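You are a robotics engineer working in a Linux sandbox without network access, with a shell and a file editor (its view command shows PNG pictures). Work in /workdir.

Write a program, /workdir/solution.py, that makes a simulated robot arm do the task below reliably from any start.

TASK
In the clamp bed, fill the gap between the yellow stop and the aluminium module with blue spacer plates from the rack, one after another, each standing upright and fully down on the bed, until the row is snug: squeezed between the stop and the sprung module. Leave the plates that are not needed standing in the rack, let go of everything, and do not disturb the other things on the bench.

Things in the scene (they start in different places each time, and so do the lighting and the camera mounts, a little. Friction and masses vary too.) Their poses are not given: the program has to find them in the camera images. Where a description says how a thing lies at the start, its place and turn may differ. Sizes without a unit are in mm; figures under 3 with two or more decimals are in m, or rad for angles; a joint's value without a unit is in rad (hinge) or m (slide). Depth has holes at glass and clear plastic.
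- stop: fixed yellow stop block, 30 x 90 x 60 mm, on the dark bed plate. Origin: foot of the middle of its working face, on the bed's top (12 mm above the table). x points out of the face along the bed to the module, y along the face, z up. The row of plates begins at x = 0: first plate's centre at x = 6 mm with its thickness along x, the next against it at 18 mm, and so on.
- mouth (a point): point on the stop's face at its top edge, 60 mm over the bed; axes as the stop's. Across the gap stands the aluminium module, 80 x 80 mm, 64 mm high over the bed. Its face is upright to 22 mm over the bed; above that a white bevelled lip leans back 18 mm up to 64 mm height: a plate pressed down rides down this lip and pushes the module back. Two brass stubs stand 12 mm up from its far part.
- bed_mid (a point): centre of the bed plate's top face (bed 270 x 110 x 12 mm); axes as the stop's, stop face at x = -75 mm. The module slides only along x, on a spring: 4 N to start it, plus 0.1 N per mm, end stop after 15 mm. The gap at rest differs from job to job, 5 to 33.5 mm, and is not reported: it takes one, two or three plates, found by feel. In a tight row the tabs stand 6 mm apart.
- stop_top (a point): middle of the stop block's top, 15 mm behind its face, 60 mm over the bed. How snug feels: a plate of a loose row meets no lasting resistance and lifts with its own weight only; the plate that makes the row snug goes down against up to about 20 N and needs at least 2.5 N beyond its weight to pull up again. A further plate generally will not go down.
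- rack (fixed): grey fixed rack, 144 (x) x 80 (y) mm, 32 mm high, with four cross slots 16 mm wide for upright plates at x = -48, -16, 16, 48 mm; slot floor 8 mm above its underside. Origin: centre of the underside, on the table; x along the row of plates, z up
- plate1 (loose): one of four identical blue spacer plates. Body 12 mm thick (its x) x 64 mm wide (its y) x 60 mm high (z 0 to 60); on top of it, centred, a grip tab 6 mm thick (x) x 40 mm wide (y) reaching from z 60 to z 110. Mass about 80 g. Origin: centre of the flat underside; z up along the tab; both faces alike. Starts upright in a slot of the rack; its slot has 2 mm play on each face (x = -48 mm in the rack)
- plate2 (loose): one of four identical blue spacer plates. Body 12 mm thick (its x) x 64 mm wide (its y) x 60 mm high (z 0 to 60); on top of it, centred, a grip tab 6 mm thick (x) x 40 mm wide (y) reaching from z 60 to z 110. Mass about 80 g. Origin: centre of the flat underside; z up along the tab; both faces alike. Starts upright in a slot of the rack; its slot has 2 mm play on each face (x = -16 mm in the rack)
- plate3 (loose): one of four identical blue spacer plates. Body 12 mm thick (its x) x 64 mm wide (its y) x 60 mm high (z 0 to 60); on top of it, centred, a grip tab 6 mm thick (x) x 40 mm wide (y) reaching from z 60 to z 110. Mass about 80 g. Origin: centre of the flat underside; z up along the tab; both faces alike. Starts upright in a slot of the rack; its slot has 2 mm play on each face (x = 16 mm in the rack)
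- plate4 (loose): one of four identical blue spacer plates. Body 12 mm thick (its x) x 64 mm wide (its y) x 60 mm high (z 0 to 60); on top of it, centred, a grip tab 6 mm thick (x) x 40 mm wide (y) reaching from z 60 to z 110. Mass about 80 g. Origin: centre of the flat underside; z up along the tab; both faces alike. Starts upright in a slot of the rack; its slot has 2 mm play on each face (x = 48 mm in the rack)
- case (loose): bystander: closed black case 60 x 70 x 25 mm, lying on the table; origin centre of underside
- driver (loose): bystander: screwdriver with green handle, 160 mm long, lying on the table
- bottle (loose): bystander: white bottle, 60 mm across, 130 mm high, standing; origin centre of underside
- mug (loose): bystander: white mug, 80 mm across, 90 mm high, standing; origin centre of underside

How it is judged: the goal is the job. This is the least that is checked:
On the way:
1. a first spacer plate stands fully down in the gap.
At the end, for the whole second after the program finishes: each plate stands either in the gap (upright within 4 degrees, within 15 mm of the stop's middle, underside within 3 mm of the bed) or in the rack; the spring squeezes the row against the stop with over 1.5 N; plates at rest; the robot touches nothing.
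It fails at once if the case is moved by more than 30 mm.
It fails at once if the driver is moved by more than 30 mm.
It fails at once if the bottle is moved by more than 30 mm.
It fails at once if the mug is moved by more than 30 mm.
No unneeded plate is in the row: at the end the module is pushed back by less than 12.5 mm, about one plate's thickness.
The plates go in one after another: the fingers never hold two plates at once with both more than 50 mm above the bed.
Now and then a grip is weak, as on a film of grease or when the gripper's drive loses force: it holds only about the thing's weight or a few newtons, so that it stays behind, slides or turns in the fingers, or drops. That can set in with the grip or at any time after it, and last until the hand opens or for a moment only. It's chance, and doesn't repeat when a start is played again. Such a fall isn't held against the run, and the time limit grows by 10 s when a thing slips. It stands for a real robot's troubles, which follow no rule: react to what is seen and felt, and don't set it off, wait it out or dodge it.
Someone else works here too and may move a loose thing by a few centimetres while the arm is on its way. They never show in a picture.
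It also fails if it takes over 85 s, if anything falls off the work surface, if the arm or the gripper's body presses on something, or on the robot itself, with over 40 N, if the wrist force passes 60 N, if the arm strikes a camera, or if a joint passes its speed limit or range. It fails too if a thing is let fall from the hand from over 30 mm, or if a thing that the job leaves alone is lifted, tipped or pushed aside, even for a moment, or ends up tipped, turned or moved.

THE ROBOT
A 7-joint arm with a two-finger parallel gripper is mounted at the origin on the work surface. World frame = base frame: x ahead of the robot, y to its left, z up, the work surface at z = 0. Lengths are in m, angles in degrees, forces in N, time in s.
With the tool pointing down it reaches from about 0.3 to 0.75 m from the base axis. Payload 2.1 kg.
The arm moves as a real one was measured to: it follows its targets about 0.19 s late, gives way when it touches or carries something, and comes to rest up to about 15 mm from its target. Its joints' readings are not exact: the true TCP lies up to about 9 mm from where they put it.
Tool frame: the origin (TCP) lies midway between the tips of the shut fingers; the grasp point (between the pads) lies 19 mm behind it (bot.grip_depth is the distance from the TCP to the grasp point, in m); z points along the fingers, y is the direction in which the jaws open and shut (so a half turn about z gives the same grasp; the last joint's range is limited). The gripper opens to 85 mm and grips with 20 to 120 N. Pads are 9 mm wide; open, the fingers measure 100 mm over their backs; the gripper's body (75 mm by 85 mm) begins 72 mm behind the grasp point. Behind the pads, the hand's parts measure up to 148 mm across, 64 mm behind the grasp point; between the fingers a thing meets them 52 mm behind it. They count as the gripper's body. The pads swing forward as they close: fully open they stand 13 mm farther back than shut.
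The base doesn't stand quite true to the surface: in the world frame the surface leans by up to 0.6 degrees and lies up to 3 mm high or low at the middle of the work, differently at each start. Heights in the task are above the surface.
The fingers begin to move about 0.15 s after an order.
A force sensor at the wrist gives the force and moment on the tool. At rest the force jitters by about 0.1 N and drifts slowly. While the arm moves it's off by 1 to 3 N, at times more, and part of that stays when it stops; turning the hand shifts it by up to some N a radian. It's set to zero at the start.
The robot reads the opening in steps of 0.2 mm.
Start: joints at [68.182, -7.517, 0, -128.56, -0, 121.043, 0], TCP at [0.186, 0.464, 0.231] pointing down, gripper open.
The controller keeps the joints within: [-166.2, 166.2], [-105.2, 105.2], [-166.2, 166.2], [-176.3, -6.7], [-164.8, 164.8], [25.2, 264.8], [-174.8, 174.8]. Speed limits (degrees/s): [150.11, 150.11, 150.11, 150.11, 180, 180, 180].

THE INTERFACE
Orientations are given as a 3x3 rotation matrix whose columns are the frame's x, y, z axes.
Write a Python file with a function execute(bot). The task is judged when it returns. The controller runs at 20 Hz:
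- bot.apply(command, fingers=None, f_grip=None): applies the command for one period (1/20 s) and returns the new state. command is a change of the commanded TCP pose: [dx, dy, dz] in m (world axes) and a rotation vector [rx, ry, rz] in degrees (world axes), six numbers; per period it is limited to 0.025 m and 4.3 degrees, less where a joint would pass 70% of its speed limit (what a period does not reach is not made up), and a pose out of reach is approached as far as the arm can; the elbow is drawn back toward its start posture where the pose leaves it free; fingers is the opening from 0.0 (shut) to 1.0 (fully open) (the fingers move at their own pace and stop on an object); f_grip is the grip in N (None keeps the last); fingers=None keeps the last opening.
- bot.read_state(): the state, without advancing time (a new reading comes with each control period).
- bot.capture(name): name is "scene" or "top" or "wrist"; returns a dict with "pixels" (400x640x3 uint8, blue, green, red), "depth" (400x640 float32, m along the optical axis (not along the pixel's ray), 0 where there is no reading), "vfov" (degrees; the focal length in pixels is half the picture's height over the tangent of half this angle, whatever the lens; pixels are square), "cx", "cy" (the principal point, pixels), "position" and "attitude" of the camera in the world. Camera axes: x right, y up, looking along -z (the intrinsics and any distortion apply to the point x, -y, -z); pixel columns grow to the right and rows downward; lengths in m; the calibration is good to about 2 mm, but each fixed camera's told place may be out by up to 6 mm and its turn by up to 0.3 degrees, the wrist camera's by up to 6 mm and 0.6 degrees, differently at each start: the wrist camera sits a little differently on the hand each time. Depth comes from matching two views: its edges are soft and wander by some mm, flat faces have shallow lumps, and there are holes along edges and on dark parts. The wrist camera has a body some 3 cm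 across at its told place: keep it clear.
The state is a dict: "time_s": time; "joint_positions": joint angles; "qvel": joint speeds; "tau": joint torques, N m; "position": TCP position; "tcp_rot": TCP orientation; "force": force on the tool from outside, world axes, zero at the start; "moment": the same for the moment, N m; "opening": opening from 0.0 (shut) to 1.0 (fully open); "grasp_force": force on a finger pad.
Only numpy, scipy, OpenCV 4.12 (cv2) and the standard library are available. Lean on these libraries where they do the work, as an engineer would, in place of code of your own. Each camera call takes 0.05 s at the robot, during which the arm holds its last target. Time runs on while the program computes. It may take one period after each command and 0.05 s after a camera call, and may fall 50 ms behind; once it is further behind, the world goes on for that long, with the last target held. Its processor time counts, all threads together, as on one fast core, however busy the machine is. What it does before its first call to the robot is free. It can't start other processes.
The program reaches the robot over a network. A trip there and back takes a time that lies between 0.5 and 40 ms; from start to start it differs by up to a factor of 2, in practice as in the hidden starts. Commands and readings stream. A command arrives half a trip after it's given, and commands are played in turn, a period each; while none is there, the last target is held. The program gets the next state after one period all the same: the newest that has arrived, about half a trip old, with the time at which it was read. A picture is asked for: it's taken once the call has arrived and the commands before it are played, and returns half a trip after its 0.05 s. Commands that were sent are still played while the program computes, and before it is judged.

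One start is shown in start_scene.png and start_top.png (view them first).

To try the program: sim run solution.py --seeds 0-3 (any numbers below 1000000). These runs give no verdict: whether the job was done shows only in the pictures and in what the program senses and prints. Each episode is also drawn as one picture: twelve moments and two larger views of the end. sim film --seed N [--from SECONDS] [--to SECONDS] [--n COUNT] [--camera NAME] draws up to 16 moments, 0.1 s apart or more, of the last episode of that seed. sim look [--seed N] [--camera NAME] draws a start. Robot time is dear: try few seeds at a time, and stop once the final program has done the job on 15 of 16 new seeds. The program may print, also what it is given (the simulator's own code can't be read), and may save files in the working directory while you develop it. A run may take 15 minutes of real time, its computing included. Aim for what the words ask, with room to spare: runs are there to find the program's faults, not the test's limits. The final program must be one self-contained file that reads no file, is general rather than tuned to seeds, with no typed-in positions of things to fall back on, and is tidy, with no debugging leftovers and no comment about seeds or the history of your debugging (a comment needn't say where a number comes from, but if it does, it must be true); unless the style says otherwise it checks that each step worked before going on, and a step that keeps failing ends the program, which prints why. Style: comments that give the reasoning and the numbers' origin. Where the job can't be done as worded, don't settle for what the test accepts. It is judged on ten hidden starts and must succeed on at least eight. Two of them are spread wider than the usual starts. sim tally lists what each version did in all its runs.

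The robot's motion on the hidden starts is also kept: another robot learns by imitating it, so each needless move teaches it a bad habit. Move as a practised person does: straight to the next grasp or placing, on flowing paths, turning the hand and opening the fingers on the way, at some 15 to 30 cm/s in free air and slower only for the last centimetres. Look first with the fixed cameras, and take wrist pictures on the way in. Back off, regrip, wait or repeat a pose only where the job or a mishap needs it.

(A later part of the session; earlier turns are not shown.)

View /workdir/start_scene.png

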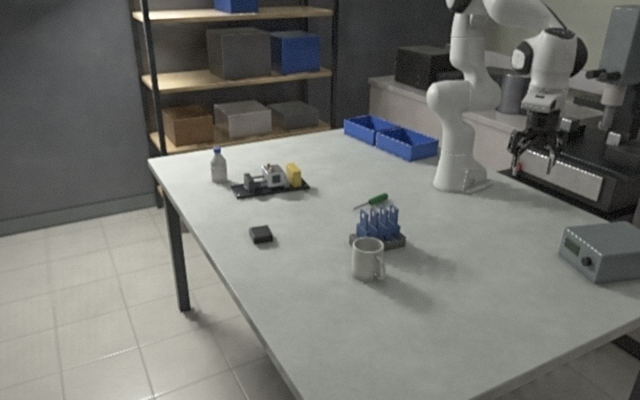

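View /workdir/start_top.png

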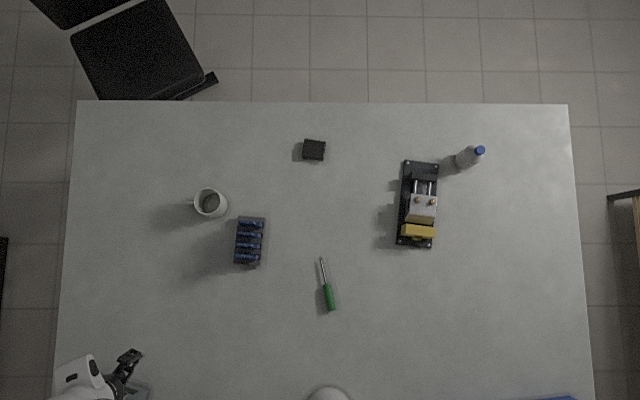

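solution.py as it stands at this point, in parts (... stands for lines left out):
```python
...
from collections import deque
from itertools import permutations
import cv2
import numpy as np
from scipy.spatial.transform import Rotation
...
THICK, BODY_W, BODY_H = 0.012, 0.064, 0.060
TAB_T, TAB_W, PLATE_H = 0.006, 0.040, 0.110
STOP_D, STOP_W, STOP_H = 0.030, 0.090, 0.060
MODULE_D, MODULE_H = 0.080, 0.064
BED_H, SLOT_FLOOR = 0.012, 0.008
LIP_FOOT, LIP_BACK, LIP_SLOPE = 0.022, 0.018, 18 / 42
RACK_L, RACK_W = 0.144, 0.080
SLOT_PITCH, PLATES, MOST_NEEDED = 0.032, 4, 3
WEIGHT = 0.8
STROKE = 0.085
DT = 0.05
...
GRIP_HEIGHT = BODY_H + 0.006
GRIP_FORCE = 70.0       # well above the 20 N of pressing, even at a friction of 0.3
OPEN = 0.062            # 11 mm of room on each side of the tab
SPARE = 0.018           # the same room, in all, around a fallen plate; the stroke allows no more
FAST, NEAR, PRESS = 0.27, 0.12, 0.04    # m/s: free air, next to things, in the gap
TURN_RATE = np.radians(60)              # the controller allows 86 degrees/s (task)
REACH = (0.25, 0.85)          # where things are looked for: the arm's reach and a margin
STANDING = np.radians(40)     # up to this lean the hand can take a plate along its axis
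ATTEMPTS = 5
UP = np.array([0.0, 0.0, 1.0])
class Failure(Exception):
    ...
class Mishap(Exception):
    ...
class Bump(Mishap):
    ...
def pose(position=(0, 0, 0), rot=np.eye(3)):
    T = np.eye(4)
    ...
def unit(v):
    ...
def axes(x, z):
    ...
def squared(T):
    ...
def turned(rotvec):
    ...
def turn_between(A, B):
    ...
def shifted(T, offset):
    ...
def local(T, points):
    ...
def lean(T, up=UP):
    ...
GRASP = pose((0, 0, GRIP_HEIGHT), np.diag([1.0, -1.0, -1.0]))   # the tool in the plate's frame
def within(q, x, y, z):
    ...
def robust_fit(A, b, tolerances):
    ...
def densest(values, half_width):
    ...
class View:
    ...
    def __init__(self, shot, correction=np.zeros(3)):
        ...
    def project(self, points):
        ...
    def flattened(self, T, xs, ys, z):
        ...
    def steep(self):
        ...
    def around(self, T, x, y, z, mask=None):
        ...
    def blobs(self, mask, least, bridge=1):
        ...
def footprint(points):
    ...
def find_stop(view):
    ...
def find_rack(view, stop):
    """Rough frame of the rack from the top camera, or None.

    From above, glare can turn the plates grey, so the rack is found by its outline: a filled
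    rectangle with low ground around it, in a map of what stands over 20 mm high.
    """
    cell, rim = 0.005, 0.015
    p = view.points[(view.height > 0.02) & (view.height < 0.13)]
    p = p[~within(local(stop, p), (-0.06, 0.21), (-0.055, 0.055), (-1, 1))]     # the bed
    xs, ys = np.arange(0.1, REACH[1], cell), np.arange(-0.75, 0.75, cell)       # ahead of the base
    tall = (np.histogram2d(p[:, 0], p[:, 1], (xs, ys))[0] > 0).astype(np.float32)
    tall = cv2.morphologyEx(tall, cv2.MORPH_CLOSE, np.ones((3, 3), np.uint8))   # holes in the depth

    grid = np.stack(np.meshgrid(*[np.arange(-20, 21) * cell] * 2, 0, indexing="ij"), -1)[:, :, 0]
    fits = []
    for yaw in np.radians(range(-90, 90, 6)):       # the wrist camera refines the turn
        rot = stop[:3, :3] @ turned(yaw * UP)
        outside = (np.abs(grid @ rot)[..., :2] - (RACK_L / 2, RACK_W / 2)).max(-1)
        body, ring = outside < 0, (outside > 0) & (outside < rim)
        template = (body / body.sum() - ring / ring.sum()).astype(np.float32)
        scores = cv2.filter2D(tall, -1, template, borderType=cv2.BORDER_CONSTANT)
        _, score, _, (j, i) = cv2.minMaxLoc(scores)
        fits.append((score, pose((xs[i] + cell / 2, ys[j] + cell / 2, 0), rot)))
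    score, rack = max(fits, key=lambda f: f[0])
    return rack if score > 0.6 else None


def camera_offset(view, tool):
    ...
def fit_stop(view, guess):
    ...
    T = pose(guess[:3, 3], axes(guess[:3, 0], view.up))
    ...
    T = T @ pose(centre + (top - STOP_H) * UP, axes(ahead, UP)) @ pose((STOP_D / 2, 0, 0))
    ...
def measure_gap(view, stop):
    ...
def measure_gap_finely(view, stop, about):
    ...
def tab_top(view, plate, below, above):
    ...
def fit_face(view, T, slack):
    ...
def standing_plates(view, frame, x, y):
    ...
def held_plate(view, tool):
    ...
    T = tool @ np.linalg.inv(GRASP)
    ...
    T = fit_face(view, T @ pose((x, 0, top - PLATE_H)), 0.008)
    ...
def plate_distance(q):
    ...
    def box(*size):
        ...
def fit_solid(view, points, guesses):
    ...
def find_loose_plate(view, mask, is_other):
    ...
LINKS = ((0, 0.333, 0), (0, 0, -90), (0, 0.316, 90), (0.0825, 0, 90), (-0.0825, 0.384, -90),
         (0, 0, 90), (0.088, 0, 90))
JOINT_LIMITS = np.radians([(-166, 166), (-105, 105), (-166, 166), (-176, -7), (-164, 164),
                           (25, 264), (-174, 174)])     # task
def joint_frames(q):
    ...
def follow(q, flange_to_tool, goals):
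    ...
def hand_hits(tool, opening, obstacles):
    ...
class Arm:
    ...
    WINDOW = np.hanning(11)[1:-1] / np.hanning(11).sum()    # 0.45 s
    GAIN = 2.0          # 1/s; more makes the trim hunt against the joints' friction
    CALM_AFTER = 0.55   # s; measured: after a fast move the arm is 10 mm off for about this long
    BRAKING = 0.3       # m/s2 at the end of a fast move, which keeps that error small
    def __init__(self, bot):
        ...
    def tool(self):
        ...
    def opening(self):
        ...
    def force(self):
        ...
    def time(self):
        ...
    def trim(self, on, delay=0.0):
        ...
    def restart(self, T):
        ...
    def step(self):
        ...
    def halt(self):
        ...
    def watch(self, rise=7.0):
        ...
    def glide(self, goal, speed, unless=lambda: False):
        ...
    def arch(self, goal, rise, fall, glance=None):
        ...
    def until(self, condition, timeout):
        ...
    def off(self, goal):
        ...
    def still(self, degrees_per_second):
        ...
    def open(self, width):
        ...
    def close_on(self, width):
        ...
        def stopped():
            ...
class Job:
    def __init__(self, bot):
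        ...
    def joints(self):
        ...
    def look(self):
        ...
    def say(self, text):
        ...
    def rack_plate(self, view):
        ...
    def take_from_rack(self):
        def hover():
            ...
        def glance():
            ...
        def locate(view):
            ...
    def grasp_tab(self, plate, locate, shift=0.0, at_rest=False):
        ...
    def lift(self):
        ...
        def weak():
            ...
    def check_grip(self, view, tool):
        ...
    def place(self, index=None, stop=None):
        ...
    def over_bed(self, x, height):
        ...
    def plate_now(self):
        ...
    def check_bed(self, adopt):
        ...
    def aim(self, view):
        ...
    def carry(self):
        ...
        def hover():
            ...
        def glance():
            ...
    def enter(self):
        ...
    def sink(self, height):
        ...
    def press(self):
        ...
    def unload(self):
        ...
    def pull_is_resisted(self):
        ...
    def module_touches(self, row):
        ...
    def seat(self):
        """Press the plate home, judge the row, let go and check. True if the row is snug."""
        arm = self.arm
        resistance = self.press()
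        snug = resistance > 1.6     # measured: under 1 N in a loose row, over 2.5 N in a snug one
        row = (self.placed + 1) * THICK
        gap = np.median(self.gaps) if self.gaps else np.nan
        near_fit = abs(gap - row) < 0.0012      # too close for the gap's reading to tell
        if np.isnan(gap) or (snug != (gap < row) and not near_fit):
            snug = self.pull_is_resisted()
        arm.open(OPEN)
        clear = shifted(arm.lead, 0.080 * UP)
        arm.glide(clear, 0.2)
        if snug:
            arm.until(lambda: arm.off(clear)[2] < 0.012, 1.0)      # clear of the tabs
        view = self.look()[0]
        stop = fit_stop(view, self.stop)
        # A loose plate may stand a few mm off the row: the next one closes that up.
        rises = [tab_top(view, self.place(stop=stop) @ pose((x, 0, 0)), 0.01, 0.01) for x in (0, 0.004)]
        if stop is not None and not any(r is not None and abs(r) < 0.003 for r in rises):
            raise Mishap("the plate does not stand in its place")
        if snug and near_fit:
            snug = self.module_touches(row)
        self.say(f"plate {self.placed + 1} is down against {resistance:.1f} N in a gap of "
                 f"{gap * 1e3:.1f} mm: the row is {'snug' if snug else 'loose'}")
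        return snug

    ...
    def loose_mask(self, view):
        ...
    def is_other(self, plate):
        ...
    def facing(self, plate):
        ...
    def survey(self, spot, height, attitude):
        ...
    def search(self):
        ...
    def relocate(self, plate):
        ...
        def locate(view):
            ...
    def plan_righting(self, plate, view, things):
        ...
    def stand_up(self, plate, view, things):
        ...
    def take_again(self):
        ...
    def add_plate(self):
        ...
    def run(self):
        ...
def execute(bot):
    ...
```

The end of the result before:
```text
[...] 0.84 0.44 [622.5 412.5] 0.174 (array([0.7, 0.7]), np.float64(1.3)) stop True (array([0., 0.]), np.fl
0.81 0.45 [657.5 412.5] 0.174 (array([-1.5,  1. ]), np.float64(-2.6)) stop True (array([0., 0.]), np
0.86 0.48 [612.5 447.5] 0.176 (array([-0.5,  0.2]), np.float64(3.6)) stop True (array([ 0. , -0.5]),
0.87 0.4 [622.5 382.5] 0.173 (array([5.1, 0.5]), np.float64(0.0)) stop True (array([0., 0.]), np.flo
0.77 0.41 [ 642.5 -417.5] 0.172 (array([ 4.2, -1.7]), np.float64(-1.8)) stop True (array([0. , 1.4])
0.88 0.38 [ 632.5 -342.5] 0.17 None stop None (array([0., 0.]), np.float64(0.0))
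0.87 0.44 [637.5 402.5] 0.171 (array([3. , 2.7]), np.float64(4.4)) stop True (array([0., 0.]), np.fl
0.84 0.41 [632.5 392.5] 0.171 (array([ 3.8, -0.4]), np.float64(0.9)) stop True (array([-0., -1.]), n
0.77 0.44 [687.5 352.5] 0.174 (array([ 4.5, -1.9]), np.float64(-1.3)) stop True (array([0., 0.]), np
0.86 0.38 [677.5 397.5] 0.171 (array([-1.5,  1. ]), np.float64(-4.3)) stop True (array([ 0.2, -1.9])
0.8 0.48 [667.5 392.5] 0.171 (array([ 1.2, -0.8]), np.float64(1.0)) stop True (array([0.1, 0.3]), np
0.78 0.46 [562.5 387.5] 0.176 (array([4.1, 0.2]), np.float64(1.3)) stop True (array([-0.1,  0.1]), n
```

```bash
cd /workdir && python3 - <<'E'
s=open('solution.py').read()
s=s.replace("""    return rack if score > 0.6 else None
""","""    return rack if score > 0.55 else None   # measured: the rack over 0.7, other things about 0.45
""")
s=s.replace("""        self.say(f"plate {self.placed + 1} is down against {resistance:.1f} N in a gap of "
                 f"{gap * 1e3:.1f} mm: the row is {'snug' if snug else 'loose'}")
""","""        reading = f"{gap * 1e3:.1f} mm" if self.gaps else "not seen"
        self.say(f"plate {self.placed + 1} is down against {resistance:.1f} N, gap {reading}: "
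                 f"the row is {'snug' if snug else 'loose'}")
""")
open('solution.py','w').write(s)
E
awk 'length>105' solution.py; python3 -m pyflakes solution.py; grep -n find_bed solution.py; md5sum solution.py; sim run solution.py --seeds 115-119
```

```text
d2405466b823f49f4793bbb017fce7a5  solution.py
seed 115: ran (21.09 s)
  peaks (forces smoothed over 0.04 s; joint_speed as a share of its limit): {'wrist_N': 10.47, 'joint_speed': 0.23}
  printed:
      9.6 s: plate 1 is down against 0.2 N, gap 16.9 mm: the row is loose
     19.7 s: plate 2 is down against 6.6 N, gap 16.7 mm: the row is snug
seed 116: ran (23.03 s)
  peaks (forces smoothed over 0.04 s; joint_speed as a share of its limit): {'wrist_N': 12.53, 'joint_speed': 0.23}
  printed:
     11.2 s: plate 1 is down against 0.3 N, gap 19.0 mm: the row is loose
     21.7 s: plate 2 is down against 6.9 N, gap 19.3 mm: the row is snug
seed 117: ran (20.83 s)
  peaks (forces smoothed over 0.04 s; joint_speed as a share of its limit): {'wrist_N': 11.52, 'joint_speed': 0.2}
  printed:
     10.3 s: plate 1 is down against 0.7 N, gap 19.9 mm: the row is loose
     19.5 s: plate 2 is down against 5.9 N, gap 20.0 mm: the row is snug
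seed 118: ran (32.84 s)
  peaks (forces smoothed over 0.04 s; joint_speed as a share of its limit): {'wrist_N': 12.17, 'joint_speed': 0.17}
  printed:
      9.6 s: plate 1 is down against 0.1 N, gap 30.1 mm: the row is loose
     20.3 s: plate 2 is down against 0.3 N, gap 29.1 mm: the row is loose
     31.5 s: plate 3 is down against 6.8 N, gap 29.0 mm: the row is snug
seed 119: ran (36.23 s)
  peaks (forces smoothed over 0.04 s; joint_speed as a share of its limit): {'wrist_N': 10.43, 'joint_speed': 0.21}
  printed:
     12.8 s: plate 1 is down against 0.2 N, gap 33.1 mm: the row is loose
     22.6 s: plate 2 is down against 0.5 N, gap 33.0 mm: the row is loose
     26.5 s: the grip is weak or the plate slides; gripping again
     27.4 s: the grip is weak or the plate slides; gripping again
     34.9 s: plate 3 is down against 5.6 N, gap 33.0 mm: the row is snug
seed 115 drawn, picture: /workdir/pics/film_83_115.png
seed 116 drawn, picture: /workdir/pics/film_83_116.png
seed 117 drawn, picture: /workdir/pics/film_83_117.png
seed 118 drawn, picture: /workdir/pics/film_83_118.png
seed 119 drawn, picture: /workdir/pics/film_83_119.png
5 run
```

View /workdir/pics/film_83_119.png

```bash
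cd /workdir && sim run solution.py --seeds 120-125
```

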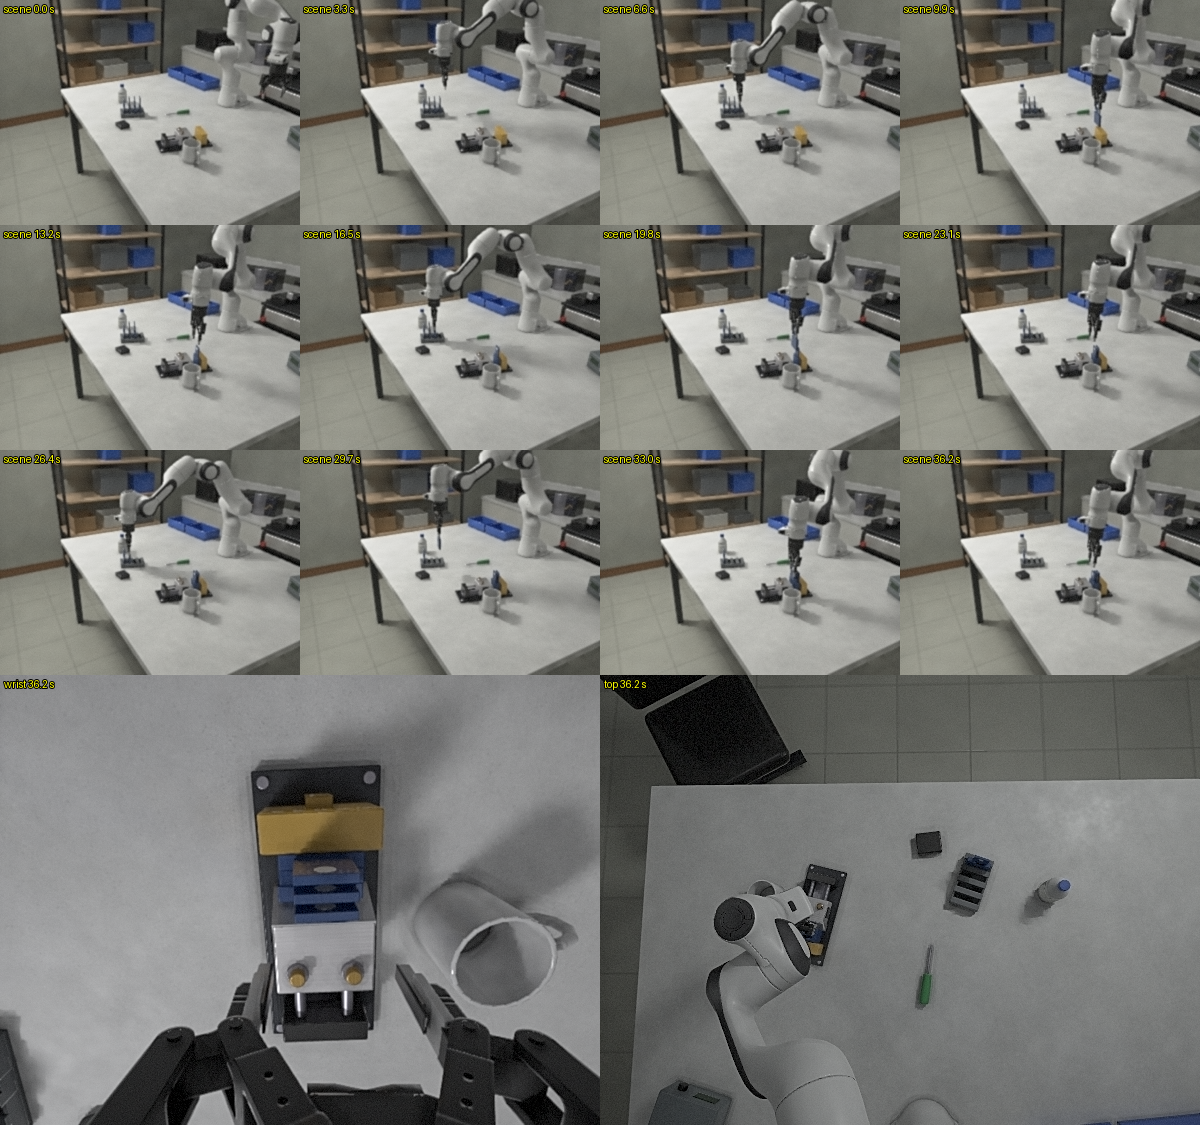

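```text
seed 120: ran (23.43 s)
  peaks (forces smoothed over 0.04 s; joint_speed as a share of its limit): {'wrist_N': 11.23, 'joint_speed': 0.24}
  printed:
     11.3 s: plate 1 is down against 0.0 N, gap 22.8 mm: the row is loose
     22.0 s: plate 2 is down against 5.6 N, gap 22.8 mm: the row is snug
seed 121: ran (12.1 s)
  peaks (forces smoothed over 0.04 s; joint_speed as a share of its limit): {'wrist_N': 12.49, 'joint_speed': 0.19}
  printed:
     10.7 s: plate 1 is down against 6.5 N, gap 5.7 mm: the row is snug
seed 122: ran (30.64 s)
  peaks (forces smoothed over 0.04 s; joint_speed as a share of its limit): {'wrist_N': 9.75, 'joint_speed': 0.2}
  printed:
     10.6 s: plate 1 is down against 0.6 N, gap 30.7 mm: the row is loose
     19.7 s: plate 2 is down against 0.3 N, gap 30.8 mm: the row is loose
     29.3 s: plate 3 is down against 6.2 N, gap 30.9 mm: the row is snug
seed 123: ran (28.73 s)
  peaks (forces smoothed over 0.04 s; joint_speed as a share of its limit): {'wrist_N': 11.27, 'joint_speed': 0.21}
  printed:
      9.2 s: plate 1 is down against 0.2 N, gap 30.5 mm: the row is loose
     17.5 s: plate 2 is down against 0.7 N, gap 30.2 mm: the row is loose
     20.5 s: the grip is weak or the plate slides; gripping again
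     27.4 s: plate 3 is down against 5.7 N, gap 30.5 mm: the row is snug
seed 124: ran (23.27 s)
  peaks (forces smoothed over 0.04 s; joint_speed as a share of its limit): {'wrist_N': 11.0, 'joint_speed': 0.18}
  printed:
     10.7 s: plate 1 is down against 0.1 N, gap 14.4 mm: the row is loose
     21.9 s: plate 2 is down against 6.9 N, gap 14.3 mm: the row is snug
seed 125: ran (13.52 s)
  peaks (forces smoothed over 0.04 s; joint_speed as a share of its limit): {'wrist_N': 11.81, 'joint_speed': 0.25}
  printed:
      4.9 s: the grip is weak or the plate slides; gripping again
     12.2 s: plate 1 is down against 5.6 N, gap 7.6 mm: the row is snug
seed 120 drawn, picture: /workdir/pics/film_89_120.png
seed 121 drawn, picture: /workdir/pics/film_89_121.png
seed 122 drawn, picture: /workdir/pics/film_89_122.png
seed 123 drawn, picture: /workdir/pics/film_89_123.png
seed 124 drawn, picture: /workdir/pics/film_89_124.png
seed 125 drawn, picture: /workdir/pics/film_89_125.png
6 run
```

```bash
cd /workdir && sim run solution.py --seeds 126-131
```

```text
seed 126: ran (12.64 s)
  peaks (forces smoothed over 0.04 s; joint_speed as a share of its limit): {'wrist_N': 11.84, 'joint_speed': 0.22}
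  printed:
     11.3 s: plate 1 is down against 5.7 N, gap 8.1 mm: the row is snug
seed 127: ran (13.37 s)
  peaks (forces smoothed over 0.04 s; joint_speed as a share of its limit): {'wrist_N': 13.11, 'joint_speed': 0.26}
  printed:
     12.0 s: plate 1 is down against 5.3 N, gap 6.7 mm: the row is snug
seed 128: ran (22.67 s)
  peaks (forces smoothed over 0.04 s; joint_speed as a share of its limit): {'wrist_N': 10.43, 'joint_speed': 0.17}
  printed:
      3.7 s: the grip is weak or the plate slides; gripping again
     10.7 s: plate 1 is down against -0.0 N, gap 16.0 mm: the row is loose
     21.3 s: plate 2 is down against 5.9 N, gap 16.0 mm: the row is snug
seed 129: ran (20.39 s)
  peaks (forces smoothed over 0.04 s; joint_speed as a share of its limit): {'wrist_N': 11.45, 'joint_speed': 0.27}
  printed:
      9.5 s: plate 1 is down against -0.6 N, gap 13.1 mm: the row is loose
     19.0 s: plate 2 is down against 7.0 N, gap 12.9 mm: the row is snug
seed 130: ran (11.52 s)
  peaks (forces smoothed over 0.04 s; joint_speed as a share of its limit): {'wrist_N': 10.36, 'joint_speed': 0.19}
  printed:
     10.2 s: plate 1 is down against 5.9 N, gap 4.8 mm: the row is snug
seed 131: ran (30.03 s)
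  peaks (forces smoothed over 0.04 s; joint_speed as a share of its limit): {'wrist_N': 10.67, 'joint_speed': 0.27}
  printed:
     10.4 s: plate 1 is down against 0.1 N, gap 30.0 mm: the row is loose
     19.4 s: plate 2 is down against 0.4 N, gap 30.1 mm: the row is loose
     28.7 s: plate 3 is down against 5.7 N, gap 30.1 mm: the row is snug
seed 126 drawn, picture: /workdir/pics/film_95_126.png
seed 127 drawn, picture: /workdir/pics/film_95_127.png
seed 128 drawn, picture: /workdir/pics/film_95_128.png
seed 129 drawn, picture: /workdir/pics/film_95_129.png
seed 130 drawn, picture: /workdir/pics/film_95_130.png
seed 131 drawn, picture: /workdir/pics/film_95_131.png
6 run
```

```bash
cd /workdir && python3 - <<'E'
import cv2,glob,numpy as np
for name,rng in(('a',range(116,124)),('b',range(124,132))):
    t=[]
    for s in rng:
        im=cv2.imread(sorted(glob.glob(f'pics/film_*_{s}.png'))[-1])
        c=np.hstack([im[50:200,50:250].repeat(2,0).repeat(2,1)[:, :330], im[500:650,950:1150].repeat(2,0).repeat(2,1)[:, :330], im[760:1060,220:440], im[760:1060,820-100:1110-0][:, :390]])
        cv2.putText(c,str(s),(5,25),0,.8,(0,255,255),2);t.append(c)
    cv2.imwrite(name+'.png',np.vstack(t))
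E
sim tally | tail -15; md5sum solution.py
```

View /workdir/a.png

View /workdir/b.png

```text
versions 1-16: 52 runs
version 17, dev_late.py: 1 runs, on seeds 17; peak wrist force 12 N, highest fall 0 mm, largest shift of a thing to be left alone 0 mm
version 18, dev_stay.py: 1 runs, on seeds 14; peak wrist force 11 N, highest fall 0 mm, largest shift of a thing to be left alone 0 mm
version 19, dev_mouth.py: 1 runs, on seeds 10; peak wrist force 9 N, highest fall 0 mm, largest shift of a thing to be left alone 0 mm
version 20, dev_late.py: 1 runs, on seeds 17; peak wrist force 10 N, highest fall 41 mm, largest shift of a thing to be left alone 0 mm
version 21, dev_mid.py: 1 runs, on seeds 8; peak wrist force 11 N, highest fall 0 mm, largest shift of a thing to be left alone 0 mm
version 22, dev_gap.py: 1 runs, on seeds 5; peak wrist force 30 N, highest fall 16 mm, largest shift of a thing to be left alone 0 mm
version 23, dev_gap.py: 1 runs, on seeds 5; peak wrist force 13 N, highest fall 16 mm, largest shift of a thing to be left alone 0 mm
version 24, dev_mouth.py: 1 runs, on seeds 10; peak wrist force 10 N, highest fall 39 mm, largest shift of a thing to be left alone 0 mm
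version 25, dev_mid.py: 1 runs, on seeds 8; peak wrist force 10 N, highest fall 66 mm, largest shift of a thing to be left alone 0 mm
version 26, dev_late.py: 1 runs, on seeds 9; peak wrist force 10 N, highest fall 40 mm, largest shift of a thing to be left alone 0 mm
version 27, solution.py: 16 runs, on seeds 100-115; peak wrist force 12 N, highest fall 0 mm, largest shift of a thing to be left alone 0 mm
version 28, solution.py as it stands: 17 runs, on seeds 115-131; peak wrist force 13 N, highest fall 0 mm, largest shift of a thing to be left alone 0 mm
d2405466b823f49f4793bbb017fce7a5  solution.py
```

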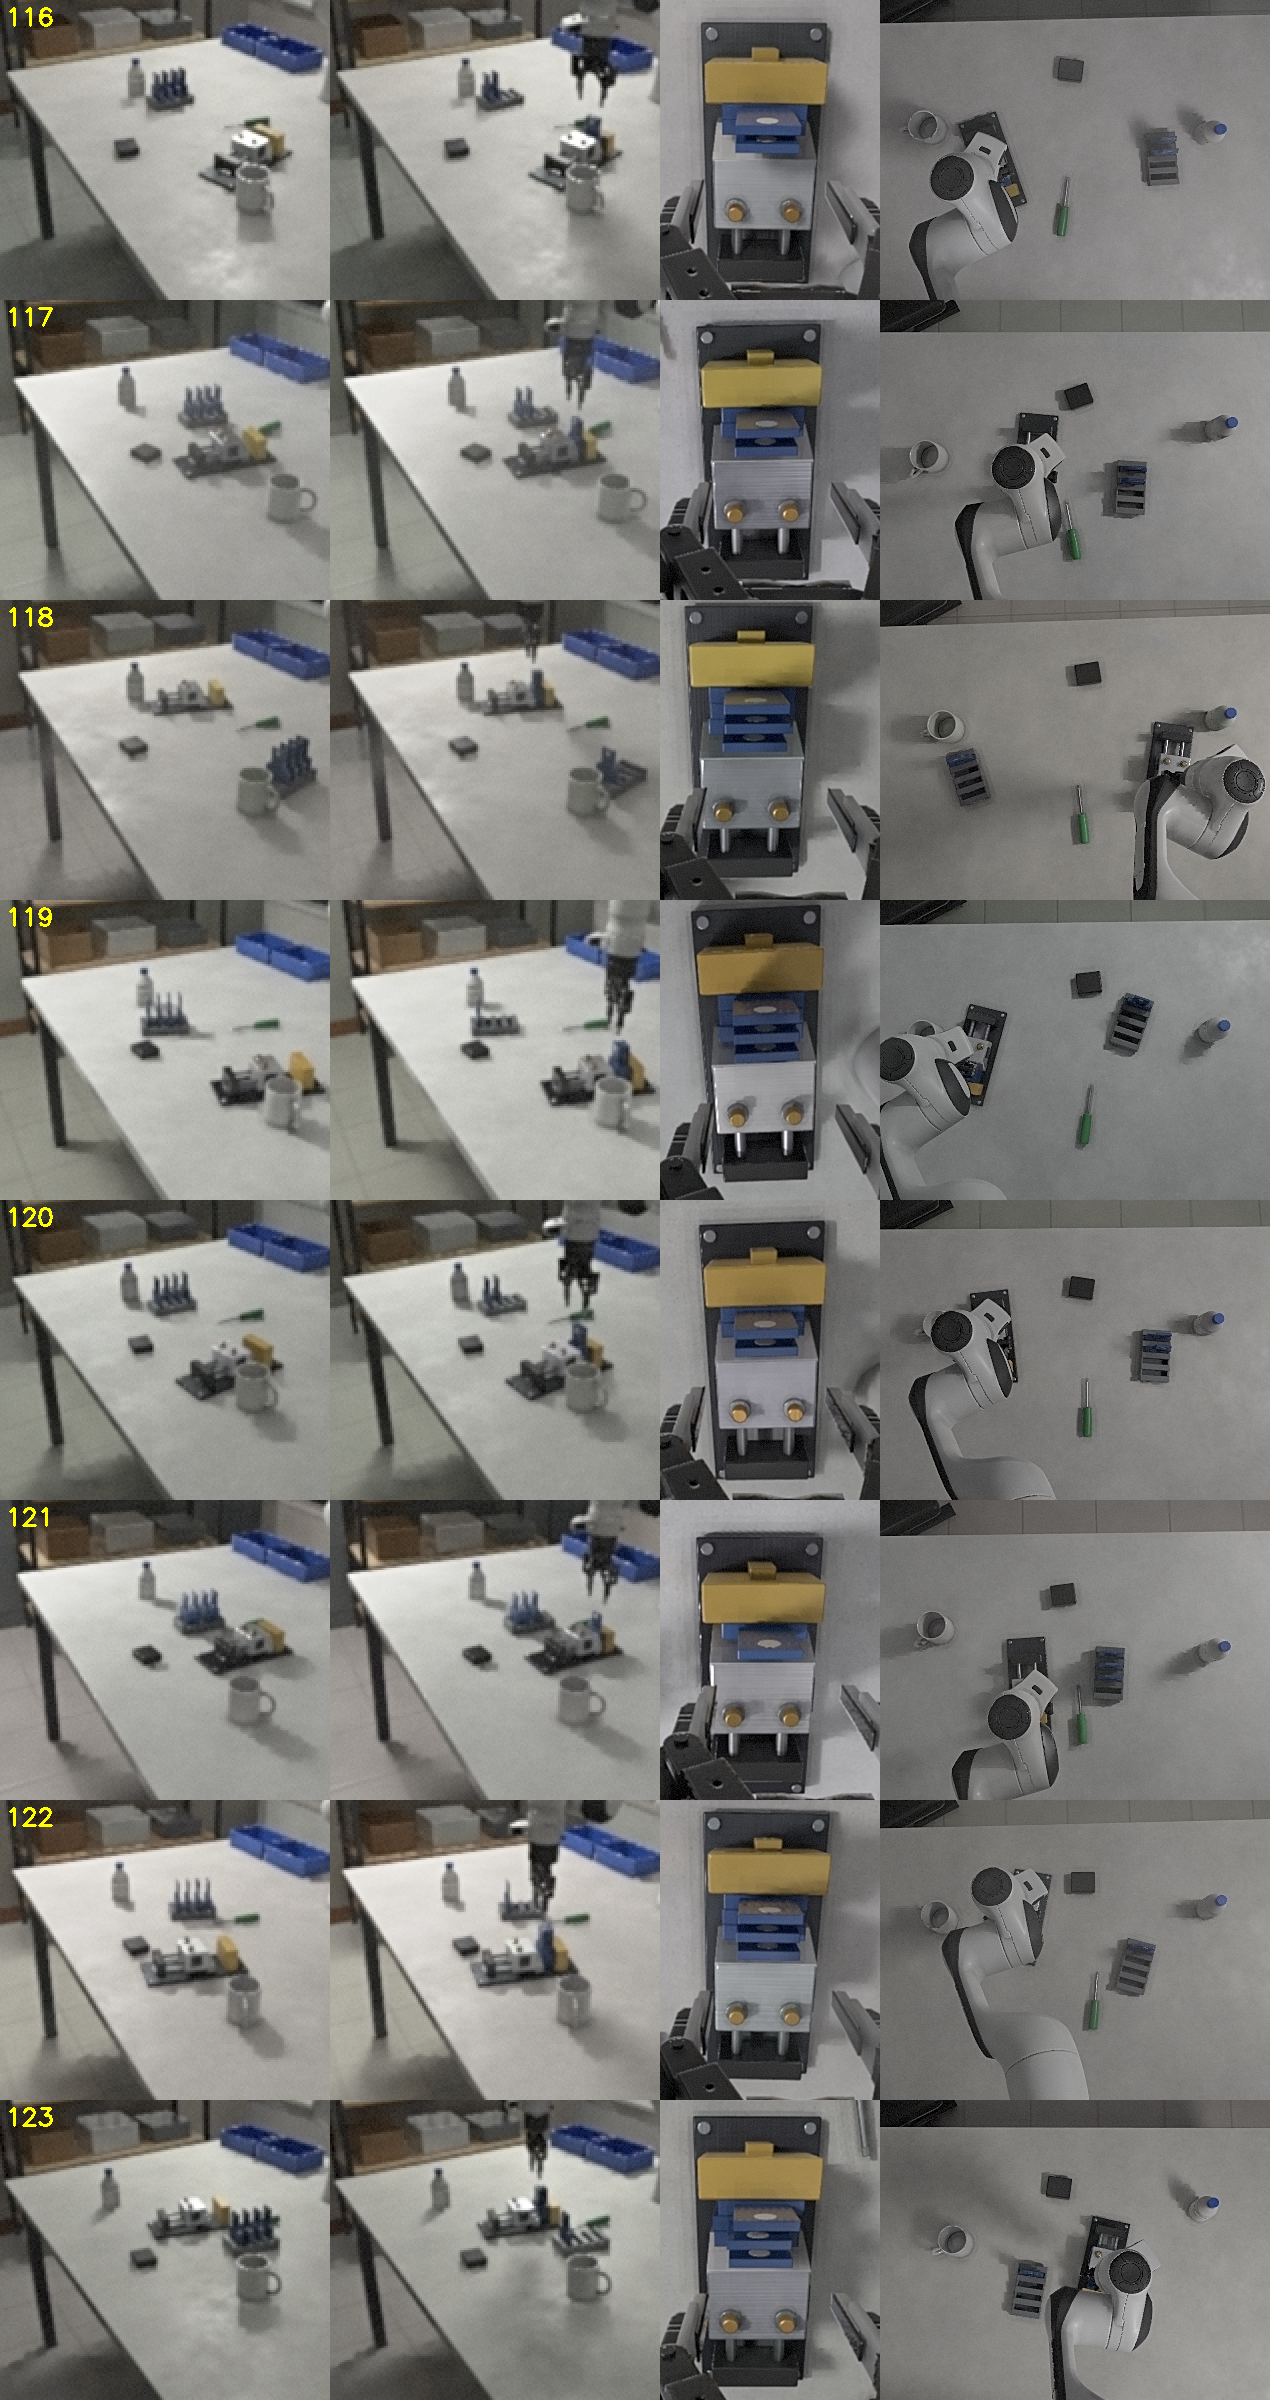

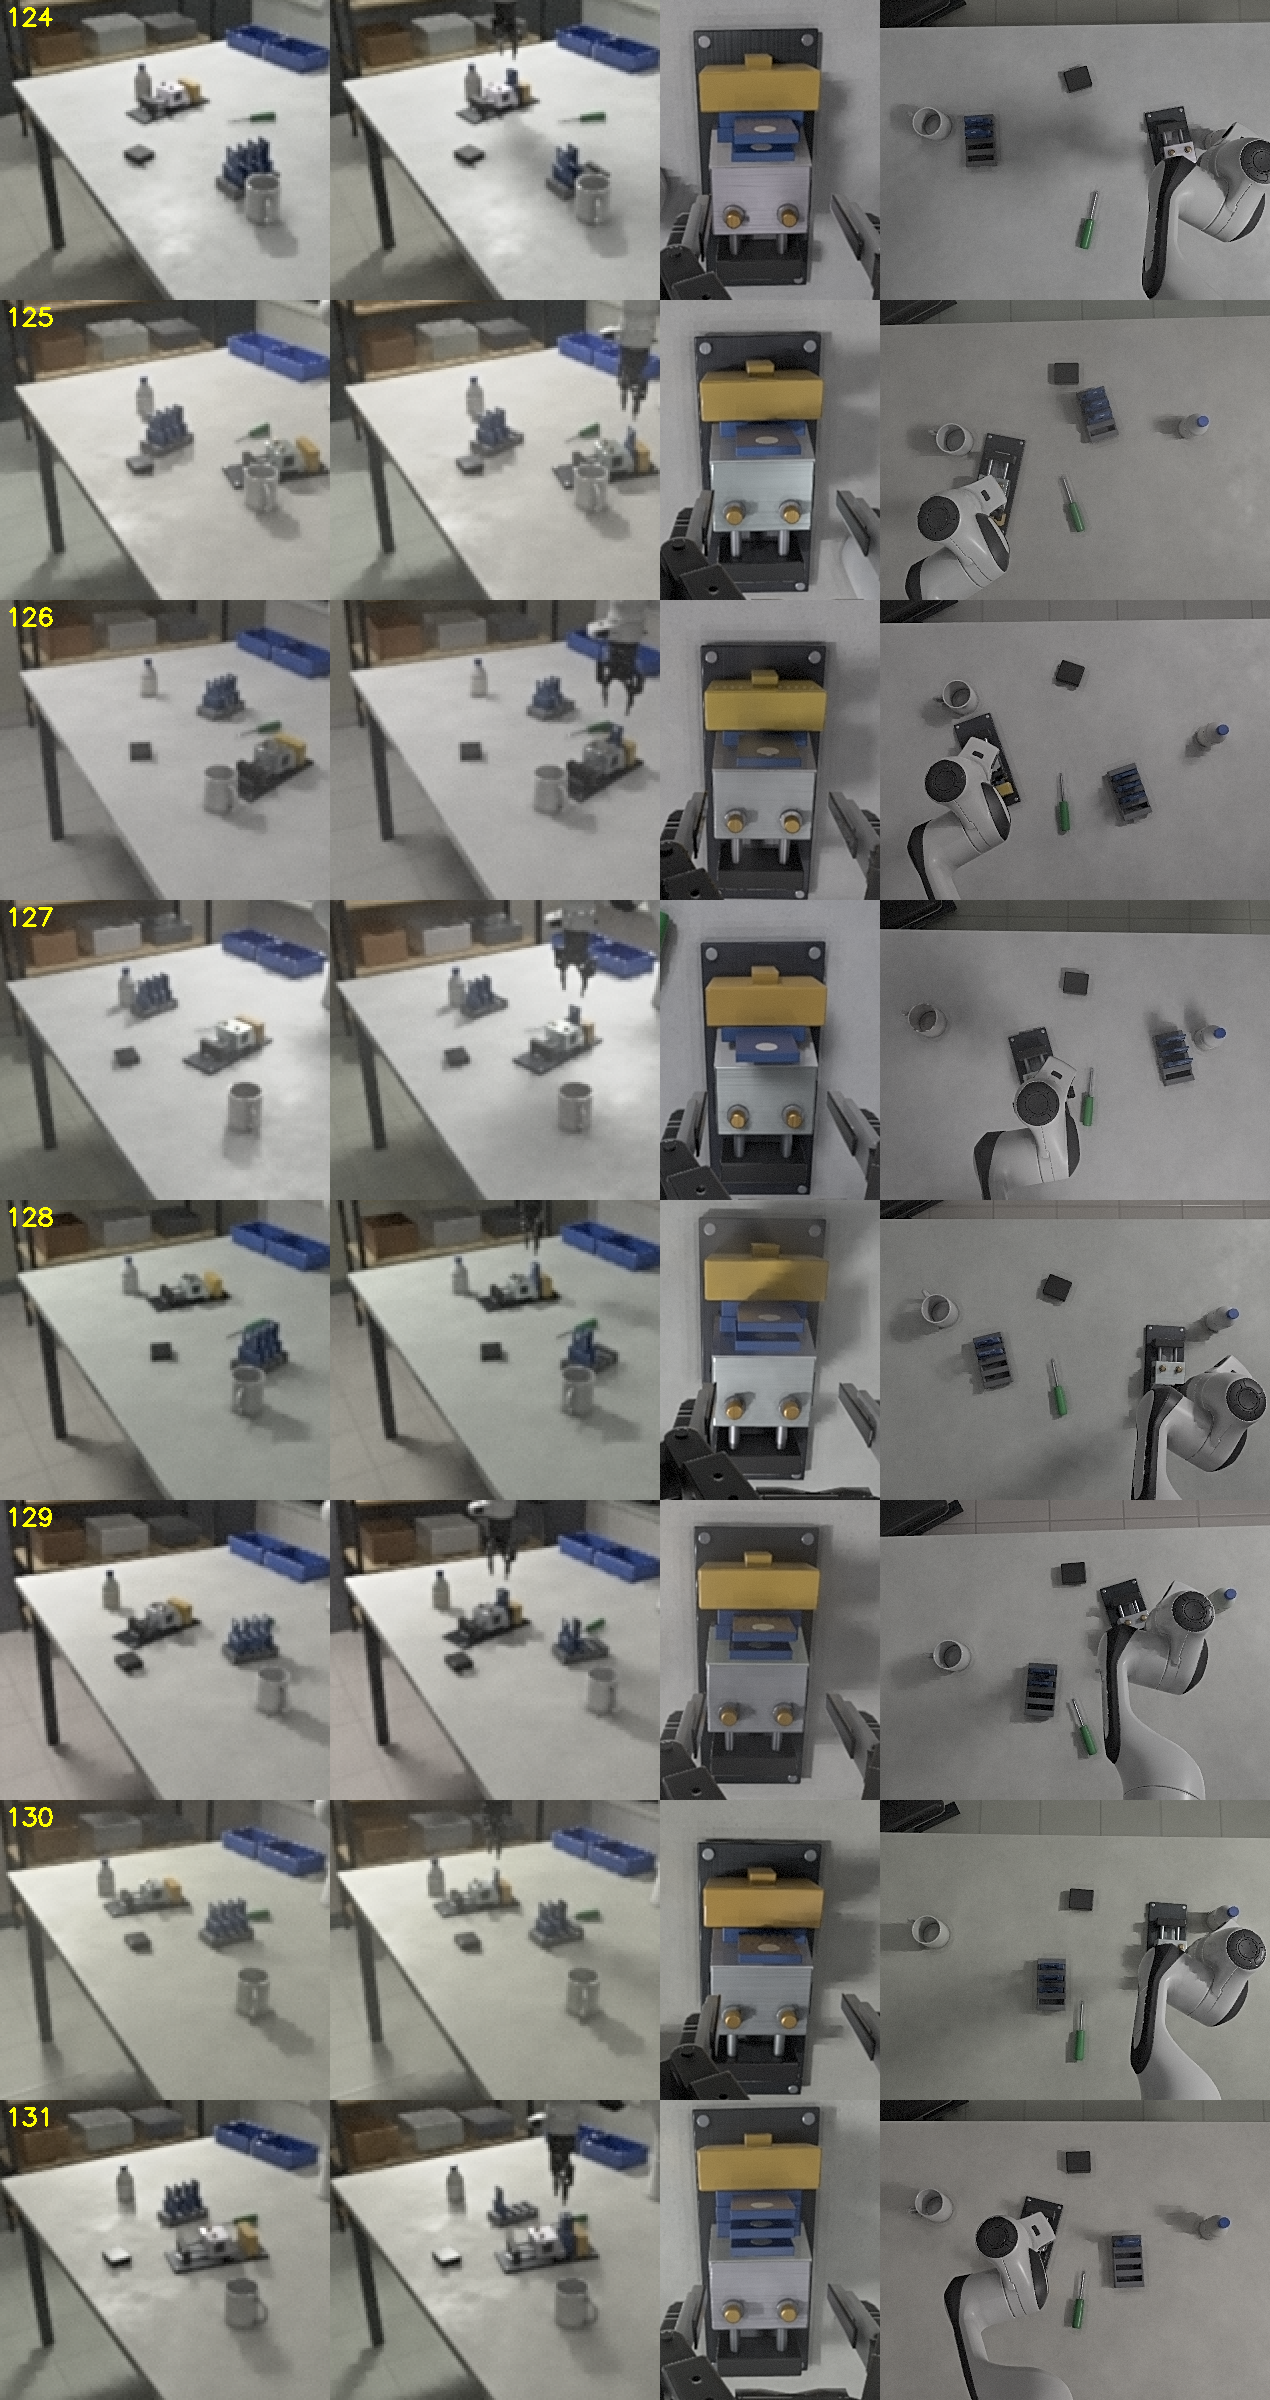

